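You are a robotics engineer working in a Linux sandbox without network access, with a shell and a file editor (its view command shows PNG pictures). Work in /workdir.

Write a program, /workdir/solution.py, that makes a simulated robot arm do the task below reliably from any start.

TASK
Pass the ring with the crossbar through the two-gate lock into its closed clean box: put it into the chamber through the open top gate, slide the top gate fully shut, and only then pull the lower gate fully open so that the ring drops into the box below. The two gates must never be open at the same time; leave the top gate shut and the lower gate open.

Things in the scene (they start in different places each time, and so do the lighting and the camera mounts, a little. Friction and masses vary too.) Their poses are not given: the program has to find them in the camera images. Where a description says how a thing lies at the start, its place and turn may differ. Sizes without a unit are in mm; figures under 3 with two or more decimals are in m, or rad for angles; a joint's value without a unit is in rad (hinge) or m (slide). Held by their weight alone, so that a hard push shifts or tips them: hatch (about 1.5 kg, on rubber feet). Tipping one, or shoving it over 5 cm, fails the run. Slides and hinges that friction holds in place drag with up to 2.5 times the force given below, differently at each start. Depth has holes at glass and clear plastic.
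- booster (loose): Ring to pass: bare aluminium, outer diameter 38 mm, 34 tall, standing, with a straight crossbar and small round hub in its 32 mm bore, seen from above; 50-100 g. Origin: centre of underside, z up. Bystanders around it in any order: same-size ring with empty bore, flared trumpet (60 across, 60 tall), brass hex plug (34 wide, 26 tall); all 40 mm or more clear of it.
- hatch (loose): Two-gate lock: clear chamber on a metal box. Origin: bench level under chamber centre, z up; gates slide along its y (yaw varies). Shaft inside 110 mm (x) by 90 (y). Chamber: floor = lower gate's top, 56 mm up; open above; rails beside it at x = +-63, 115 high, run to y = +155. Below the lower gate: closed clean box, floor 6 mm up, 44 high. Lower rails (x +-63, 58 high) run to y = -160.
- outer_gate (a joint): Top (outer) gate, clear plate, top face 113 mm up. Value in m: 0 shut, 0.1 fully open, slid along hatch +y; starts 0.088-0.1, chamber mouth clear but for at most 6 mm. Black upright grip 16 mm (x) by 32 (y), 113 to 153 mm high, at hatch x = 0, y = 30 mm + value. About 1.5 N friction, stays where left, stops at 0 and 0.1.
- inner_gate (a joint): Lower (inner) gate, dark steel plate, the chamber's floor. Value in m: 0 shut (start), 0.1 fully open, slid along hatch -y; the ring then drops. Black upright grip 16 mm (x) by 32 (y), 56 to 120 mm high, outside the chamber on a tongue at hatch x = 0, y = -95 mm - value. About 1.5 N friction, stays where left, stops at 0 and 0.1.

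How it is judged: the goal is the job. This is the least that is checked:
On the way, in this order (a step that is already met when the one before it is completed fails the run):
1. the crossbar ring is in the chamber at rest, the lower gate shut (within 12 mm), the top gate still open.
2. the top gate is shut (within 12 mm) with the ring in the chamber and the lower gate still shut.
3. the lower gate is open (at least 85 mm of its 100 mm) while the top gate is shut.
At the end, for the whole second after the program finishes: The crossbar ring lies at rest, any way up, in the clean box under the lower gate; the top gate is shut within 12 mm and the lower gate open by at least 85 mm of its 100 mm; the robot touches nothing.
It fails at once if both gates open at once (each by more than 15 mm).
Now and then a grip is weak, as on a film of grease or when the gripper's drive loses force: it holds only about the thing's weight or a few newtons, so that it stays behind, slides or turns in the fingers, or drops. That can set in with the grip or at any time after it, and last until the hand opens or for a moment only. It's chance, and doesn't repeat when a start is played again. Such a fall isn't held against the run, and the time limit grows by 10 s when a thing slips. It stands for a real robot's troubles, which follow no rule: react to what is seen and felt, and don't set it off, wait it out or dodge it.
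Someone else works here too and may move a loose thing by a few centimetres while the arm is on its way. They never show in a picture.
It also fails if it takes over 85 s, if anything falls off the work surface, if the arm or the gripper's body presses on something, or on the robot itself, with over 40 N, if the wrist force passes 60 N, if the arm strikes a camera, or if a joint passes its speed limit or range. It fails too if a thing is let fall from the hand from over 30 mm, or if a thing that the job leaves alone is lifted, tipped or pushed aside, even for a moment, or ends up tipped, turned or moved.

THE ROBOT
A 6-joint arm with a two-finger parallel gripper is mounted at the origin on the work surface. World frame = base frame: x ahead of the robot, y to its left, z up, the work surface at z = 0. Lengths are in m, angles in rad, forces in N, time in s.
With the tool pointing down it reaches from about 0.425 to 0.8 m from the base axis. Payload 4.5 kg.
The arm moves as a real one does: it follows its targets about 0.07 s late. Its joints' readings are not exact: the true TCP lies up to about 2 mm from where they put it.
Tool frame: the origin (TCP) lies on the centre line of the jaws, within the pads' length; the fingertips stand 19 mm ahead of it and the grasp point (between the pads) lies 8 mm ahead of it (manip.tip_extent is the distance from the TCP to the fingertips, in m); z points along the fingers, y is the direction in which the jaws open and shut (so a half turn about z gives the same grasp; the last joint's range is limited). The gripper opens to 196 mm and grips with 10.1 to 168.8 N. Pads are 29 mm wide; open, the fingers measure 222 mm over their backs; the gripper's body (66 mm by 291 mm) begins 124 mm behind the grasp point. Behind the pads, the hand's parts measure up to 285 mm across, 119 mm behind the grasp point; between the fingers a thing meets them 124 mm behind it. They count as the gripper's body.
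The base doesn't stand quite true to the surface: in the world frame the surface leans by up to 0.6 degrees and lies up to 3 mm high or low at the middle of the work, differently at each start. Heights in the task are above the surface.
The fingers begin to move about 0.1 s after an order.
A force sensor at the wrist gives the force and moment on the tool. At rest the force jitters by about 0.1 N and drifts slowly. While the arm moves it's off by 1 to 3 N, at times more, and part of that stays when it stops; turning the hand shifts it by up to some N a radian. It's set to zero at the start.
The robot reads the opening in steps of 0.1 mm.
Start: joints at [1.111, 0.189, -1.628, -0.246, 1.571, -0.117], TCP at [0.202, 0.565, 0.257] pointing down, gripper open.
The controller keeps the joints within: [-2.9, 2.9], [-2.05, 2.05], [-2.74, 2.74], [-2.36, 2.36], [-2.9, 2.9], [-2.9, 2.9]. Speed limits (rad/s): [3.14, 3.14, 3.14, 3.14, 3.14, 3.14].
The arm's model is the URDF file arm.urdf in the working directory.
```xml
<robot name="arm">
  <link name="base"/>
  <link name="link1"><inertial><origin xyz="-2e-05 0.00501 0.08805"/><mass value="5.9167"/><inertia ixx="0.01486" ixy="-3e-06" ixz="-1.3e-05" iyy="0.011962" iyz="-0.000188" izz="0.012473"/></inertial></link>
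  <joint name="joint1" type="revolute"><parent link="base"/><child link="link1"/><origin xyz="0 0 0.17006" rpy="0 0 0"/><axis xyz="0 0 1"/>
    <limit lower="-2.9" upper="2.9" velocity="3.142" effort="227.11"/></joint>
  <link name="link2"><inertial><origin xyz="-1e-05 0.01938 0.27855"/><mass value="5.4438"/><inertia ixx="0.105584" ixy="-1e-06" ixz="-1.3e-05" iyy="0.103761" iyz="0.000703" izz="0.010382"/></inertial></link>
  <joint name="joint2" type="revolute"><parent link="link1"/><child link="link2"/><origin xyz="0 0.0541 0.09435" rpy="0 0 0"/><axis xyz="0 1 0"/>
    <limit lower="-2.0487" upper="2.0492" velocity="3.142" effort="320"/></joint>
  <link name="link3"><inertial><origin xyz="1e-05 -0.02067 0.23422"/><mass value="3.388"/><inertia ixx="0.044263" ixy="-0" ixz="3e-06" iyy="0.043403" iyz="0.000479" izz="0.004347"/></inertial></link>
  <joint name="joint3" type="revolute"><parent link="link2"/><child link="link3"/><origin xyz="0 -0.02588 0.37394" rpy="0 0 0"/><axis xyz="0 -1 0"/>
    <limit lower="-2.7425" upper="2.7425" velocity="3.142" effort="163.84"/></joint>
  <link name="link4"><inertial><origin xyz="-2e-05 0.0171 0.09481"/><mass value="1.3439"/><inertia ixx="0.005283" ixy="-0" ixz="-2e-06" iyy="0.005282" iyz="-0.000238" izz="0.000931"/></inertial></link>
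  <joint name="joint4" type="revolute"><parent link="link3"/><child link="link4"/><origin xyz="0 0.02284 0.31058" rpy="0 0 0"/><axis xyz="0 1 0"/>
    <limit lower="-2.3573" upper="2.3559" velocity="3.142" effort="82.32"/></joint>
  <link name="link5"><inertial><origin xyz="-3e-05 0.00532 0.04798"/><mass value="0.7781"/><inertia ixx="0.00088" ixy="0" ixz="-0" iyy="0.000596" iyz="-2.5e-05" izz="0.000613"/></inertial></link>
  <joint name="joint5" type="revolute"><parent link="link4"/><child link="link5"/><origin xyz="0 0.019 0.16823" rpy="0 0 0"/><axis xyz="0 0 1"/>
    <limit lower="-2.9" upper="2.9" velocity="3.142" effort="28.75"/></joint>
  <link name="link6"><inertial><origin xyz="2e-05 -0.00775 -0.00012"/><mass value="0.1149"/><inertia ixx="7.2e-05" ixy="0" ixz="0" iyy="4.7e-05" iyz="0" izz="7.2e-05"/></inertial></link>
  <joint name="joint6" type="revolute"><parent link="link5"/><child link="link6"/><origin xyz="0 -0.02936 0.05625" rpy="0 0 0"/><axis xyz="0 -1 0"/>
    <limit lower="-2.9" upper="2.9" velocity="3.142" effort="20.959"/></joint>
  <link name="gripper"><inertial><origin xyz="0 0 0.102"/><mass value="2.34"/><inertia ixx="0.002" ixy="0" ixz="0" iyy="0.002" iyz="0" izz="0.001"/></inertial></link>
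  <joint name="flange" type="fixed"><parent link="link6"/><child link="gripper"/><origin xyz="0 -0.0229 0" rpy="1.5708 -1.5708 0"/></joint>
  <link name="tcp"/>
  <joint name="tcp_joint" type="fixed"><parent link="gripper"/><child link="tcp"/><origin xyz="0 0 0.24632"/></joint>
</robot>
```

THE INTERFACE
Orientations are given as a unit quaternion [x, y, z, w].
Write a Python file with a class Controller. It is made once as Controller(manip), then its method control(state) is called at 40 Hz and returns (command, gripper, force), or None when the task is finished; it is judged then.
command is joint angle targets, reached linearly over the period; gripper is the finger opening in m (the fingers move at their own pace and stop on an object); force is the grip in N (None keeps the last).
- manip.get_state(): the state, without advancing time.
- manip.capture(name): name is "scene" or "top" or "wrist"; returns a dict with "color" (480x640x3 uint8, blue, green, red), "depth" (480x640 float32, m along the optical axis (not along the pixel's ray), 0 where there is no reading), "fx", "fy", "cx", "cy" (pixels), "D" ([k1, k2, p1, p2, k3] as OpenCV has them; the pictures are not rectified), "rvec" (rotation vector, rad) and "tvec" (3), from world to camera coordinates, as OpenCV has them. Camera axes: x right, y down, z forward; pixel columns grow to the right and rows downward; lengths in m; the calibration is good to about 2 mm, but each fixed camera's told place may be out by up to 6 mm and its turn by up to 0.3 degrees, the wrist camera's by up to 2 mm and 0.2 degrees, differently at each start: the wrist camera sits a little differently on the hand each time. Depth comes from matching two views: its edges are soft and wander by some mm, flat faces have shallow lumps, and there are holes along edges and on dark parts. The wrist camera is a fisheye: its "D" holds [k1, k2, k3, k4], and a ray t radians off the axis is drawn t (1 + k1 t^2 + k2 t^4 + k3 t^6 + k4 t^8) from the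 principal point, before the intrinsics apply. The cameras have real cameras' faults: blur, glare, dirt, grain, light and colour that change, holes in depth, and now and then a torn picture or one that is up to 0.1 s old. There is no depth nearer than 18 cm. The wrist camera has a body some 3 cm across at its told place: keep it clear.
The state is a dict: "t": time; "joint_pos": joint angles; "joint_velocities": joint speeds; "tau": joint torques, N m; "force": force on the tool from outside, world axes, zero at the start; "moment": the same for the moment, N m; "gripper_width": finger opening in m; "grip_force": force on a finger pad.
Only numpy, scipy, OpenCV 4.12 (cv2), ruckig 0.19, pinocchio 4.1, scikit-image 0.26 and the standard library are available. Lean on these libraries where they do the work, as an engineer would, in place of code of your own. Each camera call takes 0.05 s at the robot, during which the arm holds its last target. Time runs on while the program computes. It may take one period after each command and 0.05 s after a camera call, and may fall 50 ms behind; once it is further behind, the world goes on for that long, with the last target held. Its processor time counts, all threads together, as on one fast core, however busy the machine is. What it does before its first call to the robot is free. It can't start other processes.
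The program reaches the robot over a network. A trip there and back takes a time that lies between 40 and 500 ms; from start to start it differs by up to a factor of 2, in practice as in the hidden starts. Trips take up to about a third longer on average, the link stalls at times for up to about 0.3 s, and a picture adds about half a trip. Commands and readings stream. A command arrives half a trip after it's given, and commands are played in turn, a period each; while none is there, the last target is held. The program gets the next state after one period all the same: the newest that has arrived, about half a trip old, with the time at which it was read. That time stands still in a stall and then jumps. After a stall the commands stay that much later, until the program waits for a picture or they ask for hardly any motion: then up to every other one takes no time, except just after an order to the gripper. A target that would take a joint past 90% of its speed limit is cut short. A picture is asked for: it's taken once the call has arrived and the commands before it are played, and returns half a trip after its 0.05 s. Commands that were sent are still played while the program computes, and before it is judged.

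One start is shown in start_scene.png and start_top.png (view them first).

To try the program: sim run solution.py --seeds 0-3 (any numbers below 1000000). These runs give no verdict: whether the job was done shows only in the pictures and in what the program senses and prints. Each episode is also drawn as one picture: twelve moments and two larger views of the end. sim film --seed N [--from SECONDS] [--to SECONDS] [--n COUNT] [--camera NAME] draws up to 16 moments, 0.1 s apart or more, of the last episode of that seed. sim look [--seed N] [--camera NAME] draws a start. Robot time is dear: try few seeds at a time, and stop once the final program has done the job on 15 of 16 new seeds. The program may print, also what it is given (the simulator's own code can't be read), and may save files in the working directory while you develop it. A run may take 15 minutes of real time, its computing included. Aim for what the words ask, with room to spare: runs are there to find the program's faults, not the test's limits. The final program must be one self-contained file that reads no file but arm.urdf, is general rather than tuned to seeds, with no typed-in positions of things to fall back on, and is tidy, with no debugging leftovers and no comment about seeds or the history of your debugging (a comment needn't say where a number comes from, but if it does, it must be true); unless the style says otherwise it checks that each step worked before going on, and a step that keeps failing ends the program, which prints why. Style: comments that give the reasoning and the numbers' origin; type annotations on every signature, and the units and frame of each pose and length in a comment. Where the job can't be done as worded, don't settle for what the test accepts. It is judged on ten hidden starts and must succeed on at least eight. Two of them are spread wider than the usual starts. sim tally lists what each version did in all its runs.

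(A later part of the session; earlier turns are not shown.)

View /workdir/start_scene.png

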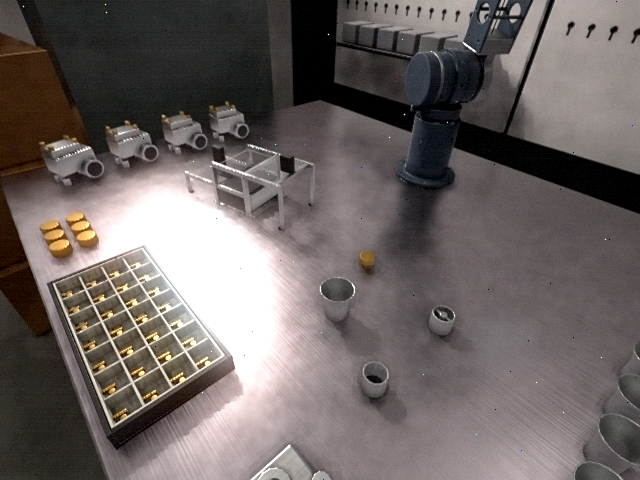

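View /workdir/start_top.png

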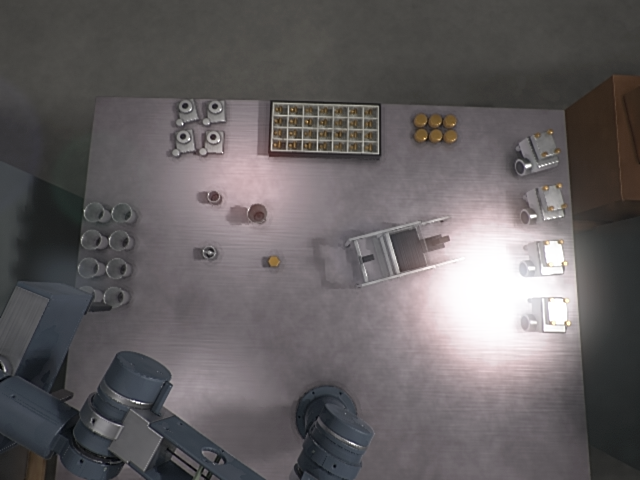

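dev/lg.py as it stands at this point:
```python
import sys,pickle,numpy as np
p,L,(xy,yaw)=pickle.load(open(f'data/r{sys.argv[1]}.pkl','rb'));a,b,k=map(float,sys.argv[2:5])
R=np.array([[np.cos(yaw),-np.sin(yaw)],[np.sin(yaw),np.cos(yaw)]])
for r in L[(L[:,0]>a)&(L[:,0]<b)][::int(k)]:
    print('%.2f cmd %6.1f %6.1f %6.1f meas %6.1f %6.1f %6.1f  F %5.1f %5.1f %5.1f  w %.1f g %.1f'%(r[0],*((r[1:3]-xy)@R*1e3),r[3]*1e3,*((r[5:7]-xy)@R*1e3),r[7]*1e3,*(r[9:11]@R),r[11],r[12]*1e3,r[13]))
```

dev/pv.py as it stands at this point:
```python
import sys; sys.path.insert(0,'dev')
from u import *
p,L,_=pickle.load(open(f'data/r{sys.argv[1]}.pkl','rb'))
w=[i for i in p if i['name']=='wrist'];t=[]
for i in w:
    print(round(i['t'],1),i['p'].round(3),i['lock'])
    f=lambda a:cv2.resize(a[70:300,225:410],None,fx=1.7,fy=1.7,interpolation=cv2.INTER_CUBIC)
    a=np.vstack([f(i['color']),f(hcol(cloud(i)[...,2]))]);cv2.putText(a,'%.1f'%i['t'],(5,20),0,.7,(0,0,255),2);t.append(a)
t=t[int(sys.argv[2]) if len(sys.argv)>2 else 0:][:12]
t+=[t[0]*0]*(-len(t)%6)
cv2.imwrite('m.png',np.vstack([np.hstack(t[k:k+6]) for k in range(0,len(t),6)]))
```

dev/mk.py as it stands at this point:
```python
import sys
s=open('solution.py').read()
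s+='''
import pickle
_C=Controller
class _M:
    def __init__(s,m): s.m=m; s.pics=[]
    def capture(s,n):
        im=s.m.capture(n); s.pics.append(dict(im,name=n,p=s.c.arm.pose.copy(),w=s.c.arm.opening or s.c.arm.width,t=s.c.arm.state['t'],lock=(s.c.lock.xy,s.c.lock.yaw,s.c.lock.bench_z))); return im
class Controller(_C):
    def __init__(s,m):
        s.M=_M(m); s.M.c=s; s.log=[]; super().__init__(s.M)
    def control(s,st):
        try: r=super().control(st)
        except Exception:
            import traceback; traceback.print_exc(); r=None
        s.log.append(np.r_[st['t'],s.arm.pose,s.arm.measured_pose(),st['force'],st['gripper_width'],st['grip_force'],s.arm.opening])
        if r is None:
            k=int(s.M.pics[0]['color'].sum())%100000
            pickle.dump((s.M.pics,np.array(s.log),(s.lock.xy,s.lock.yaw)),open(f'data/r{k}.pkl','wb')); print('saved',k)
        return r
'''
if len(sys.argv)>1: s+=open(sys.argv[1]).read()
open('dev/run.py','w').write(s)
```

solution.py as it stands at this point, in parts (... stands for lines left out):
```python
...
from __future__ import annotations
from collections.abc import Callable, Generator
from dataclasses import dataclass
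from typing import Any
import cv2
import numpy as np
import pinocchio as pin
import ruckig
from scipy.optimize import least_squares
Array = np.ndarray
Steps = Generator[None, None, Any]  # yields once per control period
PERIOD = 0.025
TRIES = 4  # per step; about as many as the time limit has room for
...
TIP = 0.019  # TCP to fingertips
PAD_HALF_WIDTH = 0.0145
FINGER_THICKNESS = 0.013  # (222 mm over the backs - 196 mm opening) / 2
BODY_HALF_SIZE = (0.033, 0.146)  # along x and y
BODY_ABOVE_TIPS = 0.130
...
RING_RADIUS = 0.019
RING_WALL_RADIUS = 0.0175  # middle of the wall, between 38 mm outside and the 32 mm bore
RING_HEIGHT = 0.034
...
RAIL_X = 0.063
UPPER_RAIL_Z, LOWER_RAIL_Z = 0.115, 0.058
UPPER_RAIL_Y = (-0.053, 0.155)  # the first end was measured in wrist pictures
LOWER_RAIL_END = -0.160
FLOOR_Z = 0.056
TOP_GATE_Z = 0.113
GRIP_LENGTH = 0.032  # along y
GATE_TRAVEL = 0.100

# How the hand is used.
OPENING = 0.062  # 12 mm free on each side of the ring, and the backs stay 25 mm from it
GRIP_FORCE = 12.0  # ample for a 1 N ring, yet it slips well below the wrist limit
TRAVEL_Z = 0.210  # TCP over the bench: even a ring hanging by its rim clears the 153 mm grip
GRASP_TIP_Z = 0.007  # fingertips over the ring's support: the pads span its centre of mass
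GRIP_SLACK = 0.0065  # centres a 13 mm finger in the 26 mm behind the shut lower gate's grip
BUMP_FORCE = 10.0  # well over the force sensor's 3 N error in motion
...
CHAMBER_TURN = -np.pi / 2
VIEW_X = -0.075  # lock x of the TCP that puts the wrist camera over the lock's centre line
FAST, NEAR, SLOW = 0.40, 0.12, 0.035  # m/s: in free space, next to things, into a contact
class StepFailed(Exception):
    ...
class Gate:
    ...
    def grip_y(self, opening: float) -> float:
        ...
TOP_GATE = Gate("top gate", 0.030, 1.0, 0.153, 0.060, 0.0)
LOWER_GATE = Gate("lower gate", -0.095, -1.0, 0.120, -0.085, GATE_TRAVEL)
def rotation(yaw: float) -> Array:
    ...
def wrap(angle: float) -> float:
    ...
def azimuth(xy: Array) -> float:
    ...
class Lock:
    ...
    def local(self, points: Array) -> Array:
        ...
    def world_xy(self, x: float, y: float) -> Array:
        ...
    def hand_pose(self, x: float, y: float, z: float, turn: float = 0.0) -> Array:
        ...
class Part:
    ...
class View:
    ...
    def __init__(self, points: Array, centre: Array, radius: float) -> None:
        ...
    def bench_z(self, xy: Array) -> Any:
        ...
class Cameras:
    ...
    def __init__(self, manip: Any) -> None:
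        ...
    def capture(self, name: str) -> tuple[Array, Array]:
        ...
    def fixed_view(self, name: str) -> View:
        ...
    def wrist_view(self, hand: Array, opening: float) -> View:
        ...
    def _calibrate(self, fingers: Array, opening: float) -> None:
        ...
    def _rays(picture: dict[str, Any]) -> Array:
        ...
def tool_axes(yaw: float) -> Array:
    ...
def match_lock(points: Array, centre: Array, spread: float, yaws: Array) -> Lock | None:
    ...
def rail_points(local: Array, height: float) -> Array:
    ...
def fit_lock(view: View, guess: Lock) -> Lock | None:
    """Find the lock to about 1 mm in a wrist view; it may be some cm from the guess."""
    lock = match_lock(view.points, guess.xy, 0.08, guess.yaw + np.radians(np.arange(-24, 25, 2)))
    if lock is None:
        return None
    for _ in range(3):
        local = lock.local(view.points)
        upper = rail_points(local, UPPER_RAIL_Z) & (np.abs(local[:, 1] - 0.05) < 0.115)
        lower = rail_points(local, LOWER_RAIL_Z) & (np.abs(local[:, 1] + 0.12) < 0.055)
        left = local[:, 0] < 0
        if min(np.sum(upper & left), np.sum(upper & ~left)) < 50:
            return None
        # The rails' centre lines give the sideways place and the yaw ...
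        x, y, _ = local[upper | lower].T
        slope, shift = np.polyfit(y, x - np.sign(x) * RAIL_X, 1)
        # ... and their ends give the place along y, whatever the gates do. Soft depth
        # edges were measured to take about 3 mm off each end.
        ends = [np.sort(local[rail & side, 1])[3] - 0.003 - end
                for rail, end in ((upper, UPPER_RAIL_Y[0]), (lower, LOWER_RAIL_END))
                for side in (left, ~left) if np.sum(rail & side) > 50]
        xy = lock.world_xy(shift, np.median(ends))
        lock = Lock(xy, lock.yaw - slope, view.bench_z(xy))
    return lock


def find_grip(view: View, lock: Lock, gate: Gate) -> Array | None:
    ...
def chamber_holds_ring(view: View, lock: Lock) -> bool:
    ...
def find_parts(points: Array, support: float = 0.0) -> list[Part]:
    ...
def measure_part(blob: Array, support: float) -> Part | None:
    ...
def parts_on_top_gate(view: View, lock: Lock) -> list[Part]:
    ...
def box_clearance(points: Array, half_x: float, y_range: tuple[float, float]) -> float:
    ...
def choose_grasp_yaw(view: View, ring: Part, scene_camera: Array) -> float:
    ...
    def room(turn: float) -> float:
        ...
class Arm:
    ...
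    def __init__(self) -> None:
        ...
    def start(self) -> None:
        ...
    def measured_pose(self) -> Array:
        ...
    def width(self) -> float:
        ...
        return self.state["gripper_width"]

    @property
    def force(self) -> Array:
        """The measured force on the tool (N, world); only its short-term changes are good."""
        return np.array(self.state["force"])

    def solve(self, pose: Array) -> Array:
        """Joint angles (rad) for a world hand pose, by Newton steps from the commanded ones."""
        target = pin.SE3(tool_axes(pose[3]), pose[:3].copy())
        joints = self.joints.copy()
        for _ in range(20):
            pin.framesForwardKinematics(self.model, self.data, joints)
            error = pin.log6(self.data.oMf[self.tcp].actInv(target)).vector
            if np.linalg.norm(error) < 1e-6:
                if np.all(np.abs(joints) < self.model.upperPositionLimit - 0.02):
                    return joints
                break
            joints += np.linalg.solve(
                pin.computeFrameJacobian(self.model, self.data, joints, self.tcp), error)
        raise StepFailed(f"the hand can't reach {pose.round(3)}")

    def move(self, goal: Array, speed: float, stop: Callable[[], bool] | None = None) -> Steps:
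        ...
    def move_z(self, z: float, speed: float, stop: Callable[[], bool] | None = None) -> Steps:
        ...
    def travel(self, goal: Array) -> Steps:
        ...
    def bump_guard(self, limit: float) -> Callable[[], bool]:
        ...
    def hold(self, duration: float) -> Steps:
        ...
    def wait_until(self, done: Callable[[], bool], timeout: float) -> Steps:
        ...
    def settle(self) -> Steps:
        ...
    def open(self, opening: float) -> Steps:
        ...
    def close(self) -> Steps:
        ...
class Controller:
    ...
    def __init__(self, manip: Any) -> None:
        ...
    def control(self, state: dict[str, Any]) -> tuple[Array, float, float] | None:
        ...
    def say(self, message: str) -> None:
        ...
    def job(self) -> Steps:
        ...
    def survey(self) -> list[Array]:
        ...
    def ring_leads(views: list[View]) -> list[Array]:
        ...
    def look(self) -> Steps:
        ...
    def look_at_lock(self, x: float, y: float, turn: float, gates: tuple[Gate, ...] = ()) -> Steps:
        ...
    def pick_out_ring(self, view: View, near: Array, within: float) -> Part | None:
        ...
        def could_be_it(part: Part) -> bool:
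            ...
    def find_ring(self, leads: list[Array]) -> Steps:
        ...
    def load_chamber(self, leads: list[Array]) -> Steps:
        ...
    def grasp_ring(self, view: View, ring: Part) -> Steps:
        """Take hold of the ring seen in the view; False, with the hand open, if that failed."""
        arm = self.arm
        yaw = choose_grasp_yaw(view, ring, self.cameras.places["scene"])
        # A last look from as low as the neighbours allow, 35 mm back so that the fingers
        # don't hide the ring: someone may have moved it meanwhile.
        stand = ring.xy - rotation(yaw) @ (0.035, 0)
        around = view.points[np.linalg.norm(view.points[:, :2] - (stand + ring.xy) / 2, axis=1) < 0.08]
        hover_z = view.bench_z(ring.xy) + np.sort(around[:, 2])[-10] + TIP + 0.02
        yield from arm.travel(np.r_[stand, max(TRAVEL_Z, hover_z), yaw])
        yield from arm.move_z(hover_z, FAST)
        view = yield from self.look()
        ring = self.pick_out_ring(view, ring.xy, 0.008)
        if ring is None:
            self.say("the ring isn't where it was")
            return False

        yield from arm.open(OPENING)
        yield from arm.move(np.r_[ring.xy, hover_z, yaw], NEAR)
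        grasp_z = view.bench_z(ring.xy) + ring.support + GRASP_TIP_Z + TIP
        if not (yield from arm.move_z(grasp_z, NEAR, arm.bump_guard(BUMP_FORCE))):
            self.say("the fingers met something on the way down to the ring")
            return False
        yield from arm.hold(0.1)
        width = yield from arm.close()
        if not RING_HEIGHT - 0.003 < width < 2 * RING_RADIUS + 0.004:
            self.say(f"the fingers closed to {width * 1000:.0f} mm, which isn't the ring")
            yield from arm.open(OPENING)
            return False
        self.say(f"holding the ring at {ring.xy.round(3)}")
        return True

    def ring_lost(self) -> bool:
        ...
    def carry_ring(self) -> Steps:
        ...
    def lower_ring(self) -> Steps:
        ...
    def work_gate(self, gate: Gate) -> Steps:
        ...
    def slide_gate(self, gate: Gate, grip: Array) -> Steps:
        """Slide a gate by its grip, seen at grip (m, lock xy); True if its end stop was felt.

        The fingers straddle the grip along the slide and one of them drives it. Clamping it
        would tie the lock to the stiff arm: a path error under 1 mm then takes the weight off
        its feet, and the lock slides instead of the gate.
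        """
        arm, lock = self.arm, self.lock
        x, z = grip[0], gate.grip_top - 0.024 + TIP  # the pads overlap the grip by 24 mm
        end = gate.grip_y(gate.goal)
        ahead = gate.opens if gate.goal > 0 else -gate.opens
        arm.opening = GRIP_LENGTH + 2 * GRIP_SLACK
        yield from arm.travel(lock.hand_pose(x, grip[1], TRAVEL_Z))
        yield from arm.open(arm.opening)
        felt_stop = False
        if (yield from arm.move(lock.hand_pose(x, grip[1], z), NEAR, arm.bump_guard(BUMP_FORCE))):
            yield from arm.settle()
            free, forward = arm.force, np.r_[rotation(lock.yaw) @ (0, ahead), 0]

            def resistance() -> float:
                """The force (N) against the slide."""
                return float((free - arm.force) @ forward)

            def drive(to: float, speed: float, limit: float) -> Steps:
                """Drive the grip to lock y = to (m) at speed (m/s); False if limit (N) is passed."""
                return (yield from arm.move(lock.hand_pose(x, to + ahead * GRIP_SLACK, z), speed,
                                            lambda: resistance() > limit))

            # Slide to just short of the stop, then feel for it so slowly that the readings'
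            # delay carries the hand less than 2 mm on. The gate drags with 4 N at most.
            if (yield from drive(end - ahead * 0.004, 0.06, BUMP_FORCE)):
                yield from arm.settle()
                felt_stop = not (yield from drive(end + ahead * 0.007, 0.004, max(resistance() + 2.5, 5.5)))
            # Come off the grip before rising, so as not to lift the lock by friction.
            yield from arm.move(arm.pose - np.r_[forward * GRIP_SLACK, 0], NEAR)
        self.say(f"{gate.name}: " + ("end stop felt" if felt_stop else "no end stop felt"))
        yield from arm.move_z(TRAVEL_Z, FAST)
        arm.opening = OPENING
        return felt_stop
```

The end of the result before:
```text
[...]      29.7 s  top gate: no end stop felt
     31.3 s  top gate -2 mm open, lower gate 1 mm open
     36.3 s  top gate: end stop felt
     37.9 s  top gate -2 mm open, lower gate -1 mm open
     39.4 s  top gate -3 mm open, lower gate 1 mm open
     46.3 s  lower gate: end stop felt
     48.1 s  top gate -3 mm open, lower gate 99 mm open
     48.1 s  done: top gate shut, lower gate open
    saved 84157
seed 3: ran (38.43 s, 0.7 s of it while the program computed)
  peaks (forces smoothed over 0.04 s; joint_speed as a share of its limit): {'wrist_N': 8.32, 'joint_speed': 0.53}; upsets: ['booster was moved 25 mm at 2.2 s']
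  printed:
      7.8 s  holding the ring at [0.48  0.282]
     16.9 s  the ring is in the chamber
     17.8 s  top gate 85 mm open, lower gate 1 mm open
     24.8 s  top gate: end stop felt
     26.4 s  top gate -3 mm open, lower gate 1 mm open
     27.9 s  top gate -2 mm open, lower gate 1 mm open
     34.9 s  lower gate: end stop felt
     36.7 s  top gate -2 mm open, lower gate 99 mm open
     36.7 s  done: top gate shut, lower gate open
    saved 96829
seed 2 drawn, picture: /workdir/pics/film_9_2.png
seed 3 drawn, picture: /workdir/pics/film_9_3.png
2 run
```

```bash
cd /workdir; python3 dev/lg.py 84157 24.5 30.2 8; echo; python3 dev/lg.py 84157 34.5 36.8 6;echo; python3 dev/lg.py 96829 23.3 25.3 5; echo; python3 dev/lg.py 96829 33 35.4 5; echo;  python3 dev/lg.py 96829 11.5 15 6; python3 dev/pv.py 84157
```

View /workdir/m.png

```text
24.52 cmd   -0.7  126.9  149.6 meas   -0.9  127.0  154.4  F  -0.5  -2.1  -1.1  w 45.0 g 0.0
24.74 cmd   -0.7  126.9  149.6 meas   -0.8  127.0  149.4  F  -0.6  -0.9   0.4  w 45.0 g 0.0
24.93 cmd   -0.7  118.3  149.6 meas   -0.8  127.0  149.4  F  -0.5  -1.0   0.3  w 45.0 g 0.0
25.06 cmd   -0.7  105.9  149.6 meas   -0.7  125.9  149.2  F  -1.1   0.5  -0.3  w 45.0 g 0.0
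25.32 cmd   -0.7   93.6  149.6 meas   -0.9  115.0  149.1  F  -0.2   3.5  -3.6  w 45.0 g 1.4
25.53 cmd   -0.7   81.2  149.6 meas   -0.9  103.0  149.3  F  -0.8   1.6  -2.1  w 45.0 g 1.4
25.73 cmd   -0.7   68.8  149.6 meas   -0.9   90.9  149.4  F  -1.3   1.8  -1.9  w 45.0 g 1.4
25.93 cmd   -0.7   56.4  149.6 meas   -0.8   78.0  149.5  F  -0.3   1.9  -3.2  w 45.0 g 1.4
26.13 cmd   -0.7   44.0  149.6 meas   -0.7   65.5  149.6  F  -1.2   2.3  -2.8  w 45.0 g 1.4
26.33 cmd   -0.7   34.1  149.6 meas   -0.7   53.1  149.7  F  -0.7   2.8  -2.2  w 45.0 g 1.4
26.53 cmd   -0.7   33.9  149.6 meas   -0.7   40.7  149.7  F   0.3   1.5  -2.7  w 45.0 g 1.4
26.73 cmd   -0.7   33.8  149.6 meas   -0.7   33.6  149.7  F   0.1   1.1  -2.3  w 45.0 g 1.2
26.94 cmd   -0.7   33.0  149.6 meas   -0.7   33.6  149.7  F  -0.1   1.2  -2.3  w 45.0 g 1.2
27.13 cmd   -0.7   32.1  149.6 meas   -0.7   33.2  149.7  F   0.6   1.5  -2.3  w 45.0 g 1.3
27.32 cmd   -0.7   31.3  149.6 meas   -0.7   32.4  149.7  F   0.6   1.5  -2.1  w 45.0 g 1.3
27.53 cmd   -0.7   30.5  149.6 meas   -0.7   31.5  149.7  F   0.9   1.2  -2.1  w 45.0 g 1.3
27.73 cmd   -0.7   29.7  149.6 meas   -0.7   30.7  149.7  F   0.9   2.1  -1.7  w 45.0 g 1.3
27.93 cmd   -0.8   28.8  149.6 meas   -0.7   29.9  149.7  F   0.9   1.8  -1.9  w 45.0 g 1.3
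28.13 cmd   -0.8   28.0  149.6 meas   -0.7   29.1  149.7  F   1.4   1.7  -1.8  w 45.0 g 1.3
28.32 cmd   -0.8   27.2  149.6 meas   -0.7   28.3  149.7  F   1.4   1.5  -1.3  w 45.0 g 1.3
28.52 cmd   -0.8   26.4  149.6 meas   -0.7   27.5  149.7  F   1.8   1.7  -1.5  w 45.0 g 1.2
28.73 cmd   -0.8   25.5  149.6 meas   -0.7   26.8  149.6  F   2.3   1.8  -1.1  w 45.0 g 1.3
28.93 cmd   -0.8   24.7  149.6 meas   -0.7   25.9  149.6  F   1.8   2.0  -1.3  w 45.0 g 1.3
29.14 cmd   -0.8   23.9  149.6 meas   -0.7   25.1  149.6  F   1.9   1.5  -1.2  w 45.0 g 1.3
29.33 cmd   -0.8   23.1  149.6 meas   -0.7   24.7  149.6  F   2.0   3.5  -1.4  w 45.0 g 2.2
29.52 cmd   -0.8   25.2  149.6 meas   -0.8   24.3  149.6  F   0.5   4.4  -0.4  w 45.0 g 2.6
29.73 cmd   -0.7   29.4  149.6 meas   -0.9   24.0  149.6  F   0.3   0.7  -0.0  w 45.0 g 0.9
29.93 cmd   -0.7   29.4  163.4 meas   -0.7   28.2  150.3  F  -1.2  -1.1  -0.7  w 45.0 g 0.0
30.13 cmd   -0.7   29.4  198.9 meas   -1.6   28.7  154.8  F  -1.2  -1.0  -2.7  w 45.0 g 0.0

34.58 cmd   -1.1   27.6  149.7 meas   -1.1   28.7  149.6  F  -0.8  -0.4  -0.3  w 45.0 g 0.0
34.73 cmd   -1.1   27.0  149.7 meas   -1.1   28.4  149.6  F  -0.4  -0.6  -0.2  w 45.0 g 0.0
34.87 cmd   -1.1   26.4  149.7 meas   -1.1   27.9  149.7  F  -0.7  -0.9  -0.1  w 45.0 g 0.0
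35.02 cmd   -1.1   25.8  149.7 meas   -1.1   27.2  149.7  F  -1.1  -0.8  -0.5  w 45.0 g 0.0
35.17 cmd   -1.1   25.2  149.7 meas   -1.1   26.6  149.7  F  -1.0  -0.7  -0.6  w 45.0 g 0.0
35.32 cmd   -1.1   24.5  149.7 meas   -1.1   26.0  149.7  F  -0.4  -0.6  -0.1  w 45.0 g 0.0
35.48 cmd   -1.1   23.9  149.7 meas   -1.1   25.3  149.7  F  -0.8  -0.8  -0.3  w 45.0 g 0.0
35.62 cmd   -1.1   23.3  149.7 meas   -1.1   24.8  149.7  F  -0.4  -0.6  -0.6  w 45.0 g 0.0
35.77 cmd   -1.1   22.7  149.7 meas   -1.1   24.1  149.7  F  -0.1  -0.4   0.0  w 45.0 g 0.2
35.92 cmd   -1.1   22.1  149.7 meas   -1.1   24.0  149.7  F   0.4   3.0  -0.8  w 45.0 g 1.8
36.07 cmd   -1.1   21.9  149.7 meas   -1.2   23.9  149.6  F   0.1   4.7  -1.0  w 45.0 g 2.6
36.23 cmd   -1.1   27.1  149.7 meas   -1.2   23.2  149.6  F  -0.4   5.0  -0.7  w 45.0 g 2.7
36.37 cmd   -1.1   28.2  149.8 meas   -1.2   22.8  149.6  F  -0.6   4.9  -0.5  w 45.0 g 2.5
36.52 cmd   -1.1   28.2  159.8 meas   -1.3   25.0  149.9  F  -0.7  -0.4  -0.2  w 45.0 g 0.0
36.67 cmd   -1.1   28.2  186.3 meas   -1.0   27.4  150.6  F  -0.7  -1.0   0.2  w 45.0 g 0.0

23.32 cmd   -1.6   25.9  147.2 meas   -1.7   27.0  147.1  F   1.3   2.2  -2.6  w 45.0 g 1.4
23.44 cmd   -1.6   25.4  147.2 meas   -1.7   26.5  147.1  F   0.9   2.3  -3.1  w 45.0 g 1.4
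23.56 cmd   -1.6   24.9  147.2 meas   -1.7   26.0  147.1  F   0.5   2.6  -3.2  w 45.0 g 1.4
23.69 cmd   -1.6   24.4  147.2 meas   -1.7   25.5  147.1  F   0.2   2.1  -3.3  w 45.0 g 1.4
23.80 cmd   -1.6   23.9  147.2 meas   -1.7   25.1  147.1  F   0.2   2.6  -3.5  w 45.0 g 1.4
23.93 cmd   -1.6   23.4  147.2 meas   -1.7   24.5  147.1  F   0.2   2.3  -3.2  w 45.0 g 1.4
24.06 cmd   -1.6   22.9  147.2 meas   -1.7   24.0  147.2  F  -0.1   2.5  -3.6  w 45.0 g 1.4
24.18 cmd   -1.6   22.4  147.2 meas   -1.7   23.5  147.2  F  -0.5   2.4  -3.6  w 45.0 g 1.4
24.31 cmd   -1.6   21.9  147.2 meas   -1.7   23.0  147.2  F  -0.7   2.3  -3.7  w 45.0 g 1.4
24.44 cmd   -1.6   21.4  147.2 meas   -1.6   22.8  147.1  F  -2.6   4.8  -1.5  w 45.0 g 2.6
24.56 cmd   -1.6   22.6  147.2 meas   -1.6   22.7  147.1  F  -2.5   5.8  -1.1  w 45.0 g 3.0
24.69 cmd   -1.6   27.4  147.2 meas   -1.5   22.2  147.1  F  -0.7   5.3  -2.4  w 45.0 g 2.9
24.81 cmd   -1.6   27.8  147.4 meas   -1.5   22.2  147.1  F  -1.2   1.3  -2.8  w 45.0 g 1.1
24.92 cmd   -1.6   27.8  154.2 meas   -0.8   24.2  147.8  F   0.5  -0.6   0.2  w 45.0 g 0.0
25.05 cmd   -1.6   27.8  174.6 meas   -0.9   26.8  147.8  F   0.2   0.4  -0.7  w 45.0 g 0.0
25.19 cmd   -1.6   27.8  197.5 meas   -2.2   27.6  150.9  F   0.2  -0.2  -2.4  w 45.0 g 0.0

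33.01 cmd   -0.8 -198.5  115.3 meas   -0.9 -197.5  115.3  F   0.5   1.7  -1.9  w 45.0 g 1.2
33.12 cmd   -0.8 -199.0  115.3 meas   -0.9 -197.9  115.3  F   0.7   2.2  -1.8  w 45.0 g 1.2
33.26 cmd   -0.8 -199.5  115.3 meas   -0.9 -198.5  115.3  F   1.2   2.0  -1.9  w 45.0 g 1.2
33.38 cmd   -0.8 -200.0  115.3 meas   -0.9 -199.0  115.3  F   0.9   1.7  -2.2  w 45.0 g 1.2
33.50 cmd   -0.8 -200.5  115.3 meas   -0.9 -199.5  115.3  F   0.7   1.5  -2.0  w 45.0 g 1.2
33.62 cmd   -0.8 -201.0  115.3 meas   -0.9 -200.0  115.2  F   0.8   1.7  -2.5  w 45.0 g 1.2
33.75 cmd   -0.8 -201.5  115.3 meas   -0.9 -200.4  115.2  F   0.7   1.8  -2.4  w 45.0 g 1.2
33.87 cmd   -0.8 -202.1  115.3 meas   -0.9 -200.9  115.2  F   0.3   2.2  -2.4  w 45.0 g 1.2
34.01 cmd   -0.8 -202.6  115.3 meas   -0.9 -201.5  115.2  F   0.3   1.8  -2.3  w 45.0 g 1.2
34.13 cmd   -0.8 -203.1  115.3 meas   -0.9 -202.0  115.2  F   0.1   1.8  -2.3  w 45.0 g 1.2
34.25 cmd   -0.8 -203.6  115.3 meas   -0.9 -202.4  115.2  F   0.3   2.1  -2.3  w 45.0 g 1.2
34.37 cmd   -0.8 -204.1  115.3 meas   -0.9 -202.9  115.2  F   0.1   1.9  -2.3  w 45.0 g 1.2
34.50 cmd   -0.8 -204.6  115.3 meas   -0.9 -203.4  115.2  F  -0.5   3.1  -1.8  w 45.0 g 1.8
34.63 cmd   -0.8 -204.1  115.3 meas   -0.8 -203.5  115.1  F  -3.1   6.9   2.4  w 45.0 g 3.6
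34.75 cmd   -0.8 -199.3  115.3 meas   -0.6 -203.7  115.1  F  -1.8   6.7   1.7  w 45.1 g 3.6
34.87 cmd   -0.8 -198.2  115.3 meas   -0.5 -203.9  115.1  F  -1.4   6.4   1.3  w 45.1 g 3.5
35.01 cmd   -0.8 -198.2  119.7 meas   -0.8 -201.1  115.2  F   0.2   0.4  -1.0  w 45.0 g 0.0
35.12 cmd   -0.8 -198.2  138.5 meas   -0.9 -198.9  115.1  F  -0.0  -0.6  -0.2  w 45.0 g 0.0
35.26 cmd   -0.8 -198.2  168.5 meas   -1.3 -198.2  117.3  F  -0.2  -0.2  -3.4  w 45.0 g 0.0
35.38 cmd   -0.8 -198.2  195.6 meas   -1.6 -197.8  131.6  F   0.6   0.4  -2.3  w 45.0 g 0.0

11.51 cmd   -0.6   -3.1  204.8 meas   -1.5    5.5  209.4  F  -0.3  -1.5  -1.2  w 36.4 g 12.0
11.66 cmd   -0.6   -3.1  187.9 meas   -0.6   -3.0  209.1  F  -0.5  -2.0  -0.9  w 36.4 g 12.0
11.79 cmd   -0.6   -3.1  169.9 meas    0.3   -3.6  207.6  F  -1.4  -0.9   1.0  w 36.4 g 12.0
11.96 cmd   -0.6   -3.1  151.9 meas   -0.1   -3.5  190.3  F  -0.2  -0.1  -2.4  w 36.4 g 12.0
12.11 cmd   -0.6   -3.1  133.9 meas   -0.2   -3.4  172.1  F  -0.5  -1.1  -0.4  w 36.4 g 12.0
12.26 cmd   -0.6   -3.1  116.2 meas   -0.2   -3.4  154.1  F  -1.0  -0.7   0.5  w 36.4 g 12.0
12.41 cmd   -0.6   -3.1  108.3 meas   -0.1   -3.4  136.1  F  -0.1  -1.2  -0.7  w 36.4 g 12.0
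12.56 cmd   -0.6   -3.1  108.2 meas   -0.2   -3.4  118.3  F   0.9  -1.1  -1.6  w 36.4 g 12.0
12.71 cmd   -0.6   -3.1  108.2 meas   -0.7   -3.2  108.5  F  -0.9  -0.7  -2.3  w 36.4 g 12.0
12.86 cmd   -0.6   -3.1  107.7 meas   -0.3   -3.3  108.4  F  -1.1  -1.2  -1.0  w 36.4 g 12.0
12.99 cmd   -0.6   -3.1  102.7 meas   -0.4   -3.4  108.4  F  -1.0  -1.1  -1.0  w 36.4 g 12.0
13.15 cmd   -0.6   -3.1   97.4 meas   -0.3   -3.4  107.3  F  -0.3  -1.4  -1.4  w 36.4 g 12.0
13.31 cmd   -0.6   -3.1   92.2 meas   -0.5   -3.2  102.5  F  -1.5  -1.3  -0.9  w 36.4 g 12.0
13.46 cmd   -0.6   -3.1   86.9 meas   -0.6   -3.1   97.0  F  -0.2  -1.1  -0.7  w 36.4 g 12.0
13.61 cmd   -0.6   -3.1   81.9 meas   -0.6   -3.1   91.7  F  -0.9  -1.4  -2.5  w 36.4 g 12.0
13.75 cmd   -0.6   -3.1   81.2 meas   -0.6   -3.1   86.8  F  -1.5  -1.9  -0.0  w 36.4 g 12.0
13.91 cmd   -0.6   -3.1   81.2 meas   -0.7   -3.1   81.7  F  -0.5  -1.1  -2.1  w 36.4 g 12.0
14.05 cmd   -0.6   -3.1   81.2 meas   -0.5   -3.2   81.2  F  -0.7  -0.9  -0.3  w 36.4 g 12.0
14.19 cmd   -0.6   -3.1   81.2 meas   -0.5   -3.2   81.2  F  -0.6  -0.8  -0.3  w 45.1 g 0.0
14.36 cmd   -0.6   -3.1   83.8 meas   -0.5   -3.2   81.2  F  -0.8  -0.8  -0.2  w 51.9 g 0.0
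14.50 cmd   -0.6   -3.1  104.5 meas   -0.5   -3.2   81.2  F  -0.6  -0.8  -0.5  w 52.0 g 0.0
14.66 cmd   -0.6   -3.1  145.1 meas   -1.7   -2.6   85.0  F  -1.2  -1.6  -3.3  w 52.0 g 0.0
14.81 cmd   -0.6   -3.1  186.0 meas   -1.6   -2.6  109.3  F  -0.1  -1.6  -2.0  w 52.0 g 0.0
14.95 cmd   -0.6   -3.1  207.2 meas   -1.0   -2.9  147.2  F  -1.3  -0.4  -1.2  w 52.0 g 0.0
3.2 [0.435 0.081 0.21  0.185] (array([ 0.6  , -0.096]), np.float64(-0.2617993877991494), 0.0)
5.5 [ 0.482  0.107  0.073 -0.341] (array([ 0.6  , -0.096]), np.float64(-0.2617993877991494), 0.0)
7.8 [0.437 0.081 0.21  0.183] (array([ 0.6  , -0.096]), np.float64(-0.2617993877991494), 0.0)
9.8 [ 0.5    0.099  0.158 -0.362] (array([ 0.6  , -0.096]), np.float64(-0.2617993877991494), 0.0)
15.4 [ 0.61  -0.057  0.21  -1.833] (array([ 0.6  , -0.096]), np.float64(-0.2617993877991494), 0.0)
21.8 [ 0.546 -0.016  0.212 -0.248] (array([ 0.60419766, -0.09250734]), np.float64(-0.24783668839089346), np.float64(0.0015661557690686324))
22.6 [ 0.545 -0.015  0.212 -0.251] (array([ 0.60260103, -0.09186049]), np.float64(-0.25111549568692726), np.float64(0.001607247587261559))
31.3 [ 0.545 -0.014  0.212 -0.25 ] (array([ 0.60282782, -0.0907652 ]), np.float64(-0.2504584358364058), np.float64(0.0016048876497422237))
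37.9 [ 0.544 -0.016  0.212 -0.249] (array([ 0.60228475, -0.09271393]), np.float64(-0.24876419908818564), np.float64(0.0016638128326058957))
39.4 [ 0.508 -0.158  0.212 -0.247] (array([ 0.60175319, -0.09411398]), np.float64(-0.24722003138735127), np.float64(0.0016345852905201219))
48.1 [ 0.509 -0.159  0.212 -0.249] (array([ 0.60256162, -0.09521395]), np.float64(-0.24879496058264808), np.float64(0.00245296540294761))
```

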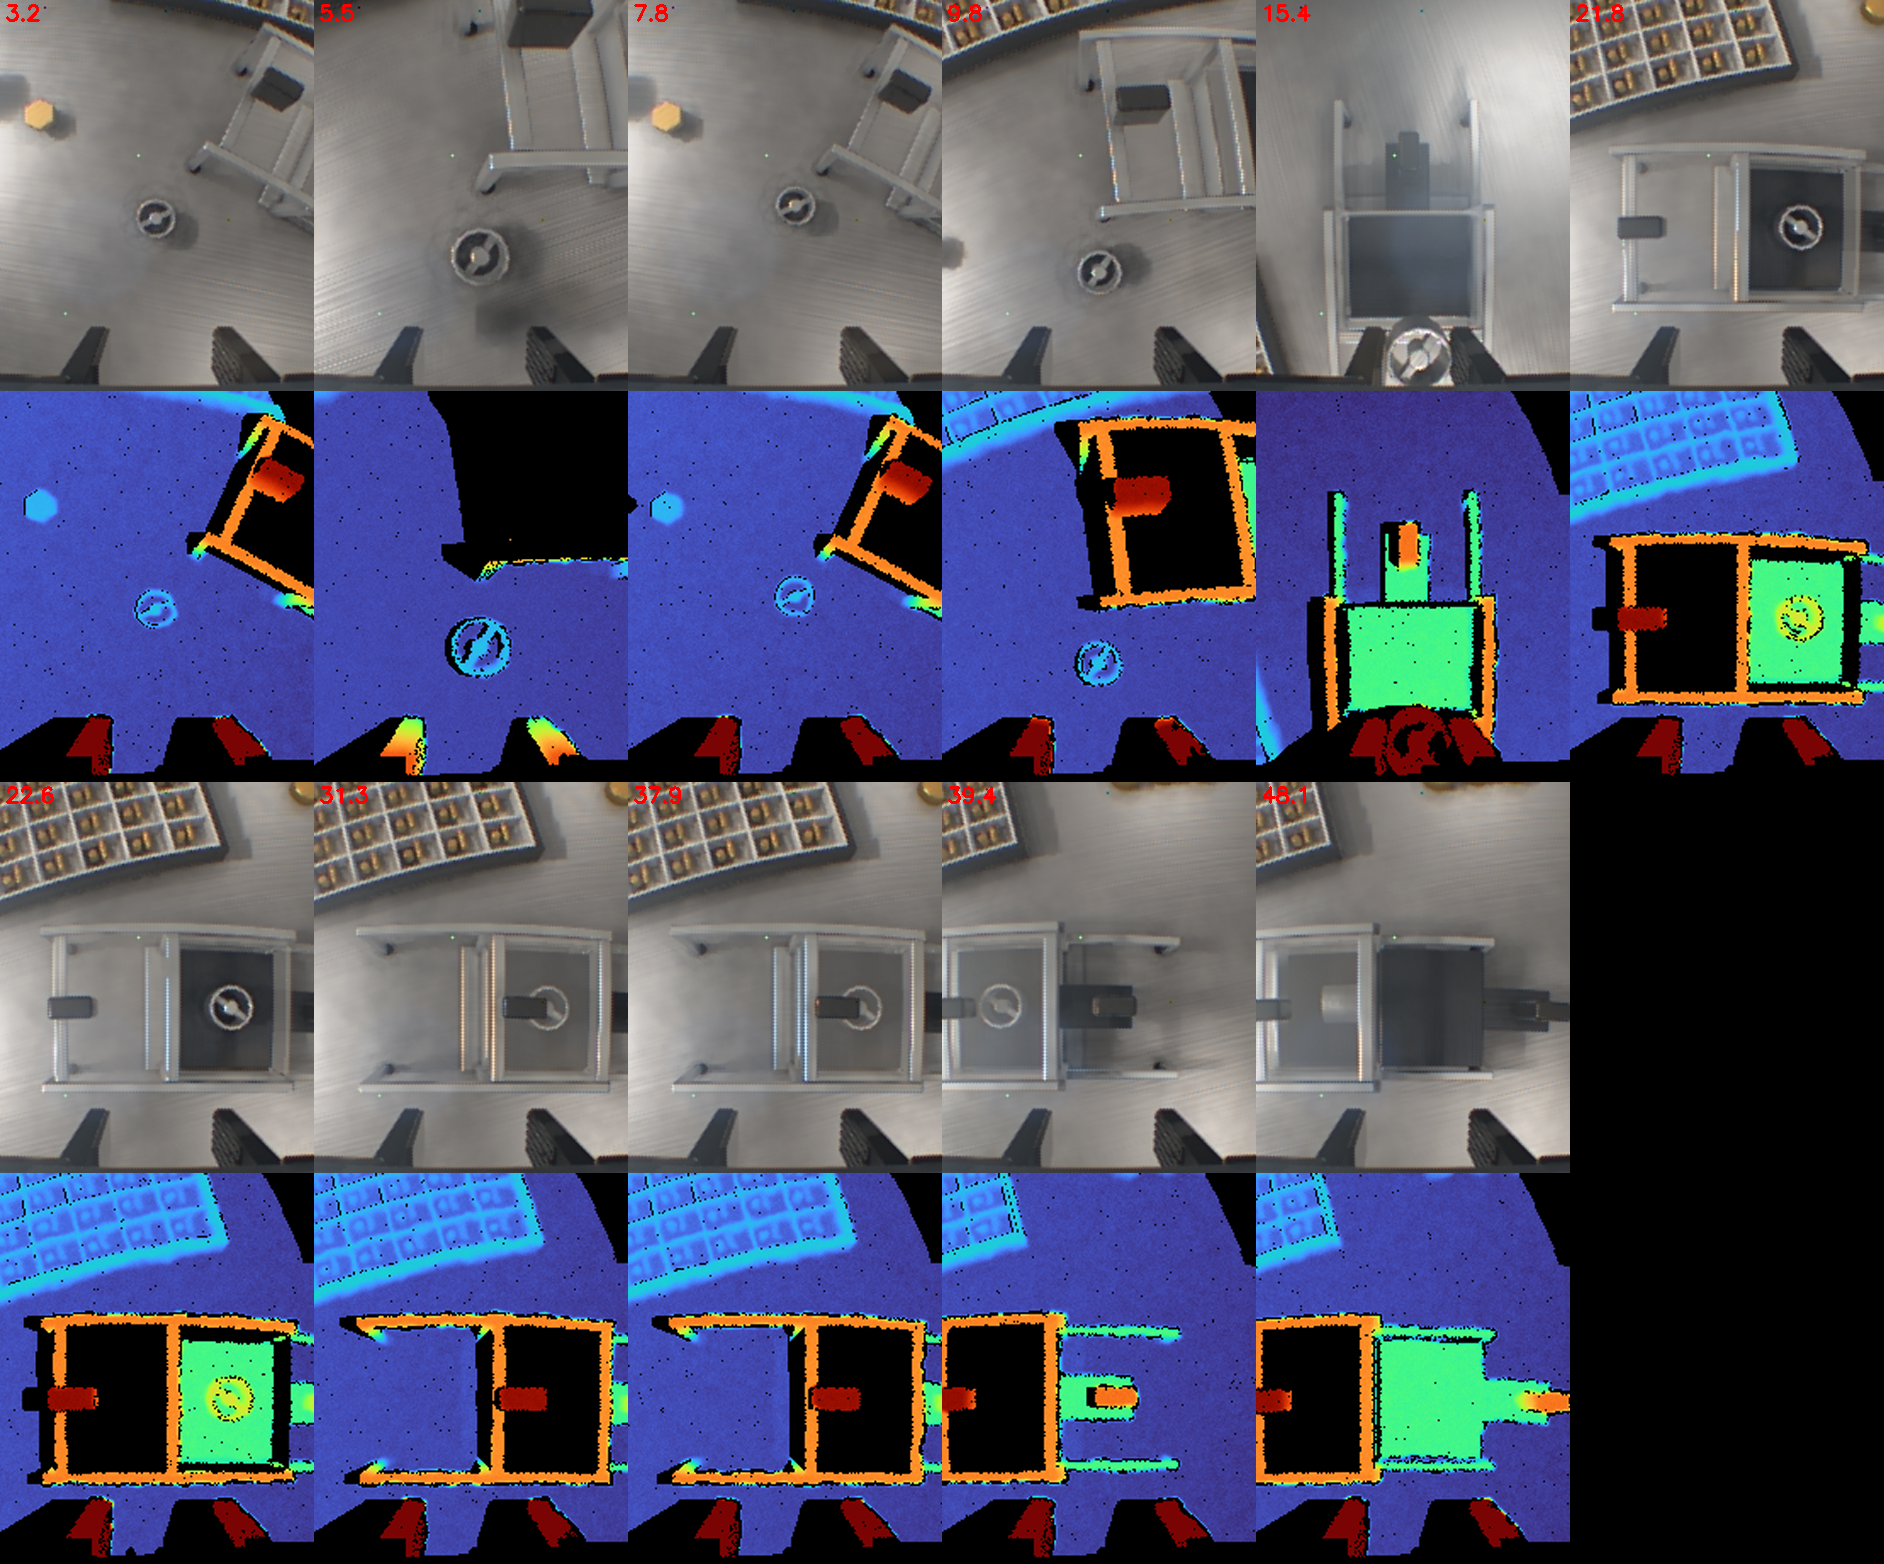

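```bash
cd /workdir; python3 - <<'E'
s=open('solution.py').read()
def r(a,b):
    global s
    assert s.count(a)==1,a
    s=s.replace(a,b)
def between(a,b,new):
    global s
    i=s.index(a);j=s.index(b,i) if b else len(s)
    s=s[:i]+new+s[j:]
r("take about 3 mm off","take about 4 mm off");r("[3] - 0.003 - end","[3] - 0.004 - end")
r("GATE_TRAVEL = 0.100\n","GATE_TRAVEL = 0.100\nMAX_GATE_DRAG = 2.5 * 1.5  # N\n")
r('''    def solve(self''','''    @property
    def push(self) -> float:
        """The force (N) on one finger of the open hand; the pad reading was measured to be half of it."""
        return 2 * self.state["grip_force"]

    def solve(self''')
between("        stand = ring.xy - rotation(yaw)","        yield from arm.travel(np.r_[stand",'''        stand = ring.xy - rotation(yaw) @ (0.035, 0)
        x, y = np.abs((view.points[:, :2] - (stand + ring.xy) / 2) @ rotation(yaw)).T
        under_fingers = view.points[(x < 0.045) & (y < 0.057), 2]  # their sweep, plus 13 mm
        hover_z = view.bench_z(ring.xy) + np.sort(under_fingers)[-5] + TIP + 0.02
''')
between("        arm, lock = self.arm, self.lock\n        x, z = grip",None,'''        arm, lock = self.arm, self.lock
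        end = gate.grip_y(gate.goal)
        ahead = gate.opens if gate.goal > 0 else -gate.opens

        def pose_at(y: float) -> Array:
            """World hand pose with the TCP at lock y (m) and the pads 22 mm down the grip.

            The path sinks by 3%, more than the bench leans, so that the pad's friction
            presses the lock onto its feet rather than lifting it.
            """
            return lock.hand_pose(grip[0], y, gate.grip_top - 0.022 + TIP - 0.03 * abs(y - grip[1]))

        def drive(to: float, speed: float, limit: float) -> Steps:
            """Drive the grip to lock y = to (m) at speed (m/s); False if it took over limit (N)."""
            return (yield from arm.move(pose_at(to + ahead * GRIP_SLACK), speed, lambda: arm.push > limit))

        arm.opening = GRIP_LENGTH + 2 * GRIP_SLACK
        yield from arm.travel(lock.hand_pose(grip[0], grip[1], TRAVEL_Z))
        yield from arm.open(arm.opening)
        felt_stop = False
        if (yield from arm.move(pose_at(grip[1]), NEAR, arm.bump_guard(BUMP_FORCE))):
            # The lock was measured to slide at 5 to 7 N, not far above the gate's drag. So stop
            # short, then feel for the end so slowly that the readings' delay costs under 2 mm.
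            if (yield from drive(end - ahead * 0.003, 0.06, 2 * MAX_GATE_DRAG)):
                yield from arm.settle()
                drag = arm.push if 1.0 < arm.push < MAX_GATE_DRAG else MAX_GATE_DRAG
                felt_stop = not (yield from drive(end + ahead * 0.009, 0.004, drag + 1.0))
            # Come off the grip before rising, so as not to lift the lock by friction.
            yield from arm.move(arm.pose - np.r_[rotation(lock.yaw) @ (0, ahead * GRIP_SLACK), 0, 0], NEAR)
        self.say(f"{gate.name}: " + ("end stop felt" if felt_stop else "no end stop felt"))
        yield from arm.move_z(TRAVEL_Z, FAST)
        arm.opening = OPENING
        return felt_stop
''')
open('solution.py','w').write(s)
E
python3 dev/mk.py; sim run dev/run.py --seeds 4-9
```

```text
seed 4: ran (34.65 s, 0.49 s of it while the program computed)
  peaks (forces smoothed over 0.04 s; joint_speed as a share of its limit): {'wrist_N': 8.38, 'joint_speed': 0.44}
  printed:
      6.8 s  holding the ring at [0.574 0.312]
     16.0 s  the ring is in the chamber
     16.8 s  top gate 94 mm open, lower gate -2 mm open
     22.3 s  top gate: end stop felt
     23.9 s  top gate -1 mm open, lower gate -0 mm open
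     25.3 s  top gate -1 mm open, lower gate -1 mm open
     31.1 s  lower gate: end stop felt
     32.9 s  top gate -2 mm open, lower gate 99 mm open
     32.9 s  done: top gate shut, lower gate open
    saved 9610
seed 5: ran (35.06 s, 0.47 s of it while the program computed)
  peaks (forces smoothed over 0.04 s; joint_speed as a share of its limit): {'wrist_N': 11.9, 'joint_speed': 0.45}
  printed:
      7.0 s  holding the ring at [0.483 0.34 ]
     16.4 s  the ring is in the chamber
     17.2 s  top gate 89 mm open, lower gate -2 mm open
     22.6 s  top gate: end stop felt
     24.2 s  top gate -0 mm open, lower gate -1 mm open
     25.7 s  top gate -0 mm open, lower gate -1 mm open
     31.5 s  lower gate: end stop felt
     33.3 s  top gate -1 mm open, lower gate 100 mm open
     33.3 s  done: top gate shut, lower gate open
    saved 85319
seed 6: ran (34.87 s, 0.88 s of it while the program computed)
  peaks (forces smoothed over 0.04 s; joint_speed as a share of its limit): {'wrist_N': 10.25, 'joint_speed': 0.45}
  printed:
      7.2 s  holding the ring at [0.452 0.23 ]
     16.3 s  the ring is in the chamber
     17.0 s  top gate 98 mm open, lower gate -1 mm open
     22.8 s  top gate: end stop felt
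     24.4 s  top gate 0 mm open, lower gate -1 mm open
     25.8 s  top gate -0 mm open, lower gate -0 mm open
     31.5 s  lower gate: end stop felt
     33.3 s  top gate -1 mm open, lower gate 99 mm open
     33.3 s  done: top gate shut, lower gate open
    saved 75537
seed 7: ran (35.74 s, 0.82 s of it while the program computed)
  peaks (forces smoothed over 0.04 s; joint_speed as a share of its limit): {'wrist_N': 7.44, 'joint_speed': 0.45}
  printed:
      7.1 s  holding the ring at [0.507 0.185]
     16.7 s  the ring is in the chamber
     17.5 s  top gate 87 mm open, lower gate 1 mm open
     23.4 s  top gate: end stop felt
     25.0 s  top gate -4 mm open, lower gate 1 mm open
     26.4 s  top gate -2 mm open, lower gate -0 mm open
     32.3 s  lower gate: end stop felt
     34.1 s  top gate -2 mm open, lower gate 99 mm open
     34.1 s  done: top gate shut, lower gate open
    saved 25946
seed 8: ran (40.03 s, 0.7 s of it while the program computed)
  peaks (forces smoothed over 0.04 s; joint_speed as a share of its limit): {'wrist_N': 8.38, 'joint_speed': 0.47}; upsets: ['booster was moved 16 mm at 4.1 s']
  printed:
      4.9 s  the ring isn't where it was
     11.8 s  holding the ring at [0.444 0.363]
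     21.1 s  the ring is in the chamber
     21.8 s  top gate 96 mm open, lower gate 1 mm open
     27.8 s  top gate: end stop felt
     29.4 s  top gate -1 mm open, lower gate -1 mm open
     30.9 s  top gate -1 mm open, lower gate -1 mm open
     36.6 s  lower gate: end stop felt
     38.4 s  top gate -1 mm open, lower gate 98 mm open
     38.4 s  done: top gate shut, lower gate open
    saved 72050
seed 9: ran (40.8 s, 0.54 s of it while the program computed)
  peaks (forces smoothed over 0.04 s; joint_speed as a share of its limit): {'wrist_N': 14.63, 'joint_speed': 0.46}; upsets: ['booster was moved 22 mm at 3.6 s']
  printed:
      4.7 s  the ring isn't where it was
     11.7 s  holding the ring at [0.453 0.423]
     21.2 s  the ring is in the chamber
     22.1 s  top gate 94 mm open, lower gate 0 mm open
     28.2 s  top gate: end stop felt
     29.8 s  top gate -2 mm open, lower gate 1 mm open
     31.3 s  top gate -1 mm open, lower gate -2 mm open
     37.2 s  lower gate: end stop felt
     39.0 s  top gate -2 mm open, lower gate 99 mm open
     39.0 s  done: top gate shut, lower gate open
    saved 30715
seed 4 drawn, picture: /workdir/pics/film_15_4.png
seed 5 drawn, picture: /workdir/pics/film_15_5.png
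seed 6 drawn, picture: /workdir/pics/film_15_6.png
seed 7 drawn, picture: /workdir/pics/film_15_7.png
seed 8 drawn, picture: /workdir/pics/film_15_8.png
seed 9 drawn, picture: /workdir/pics/film_15_9.png
6 run
```

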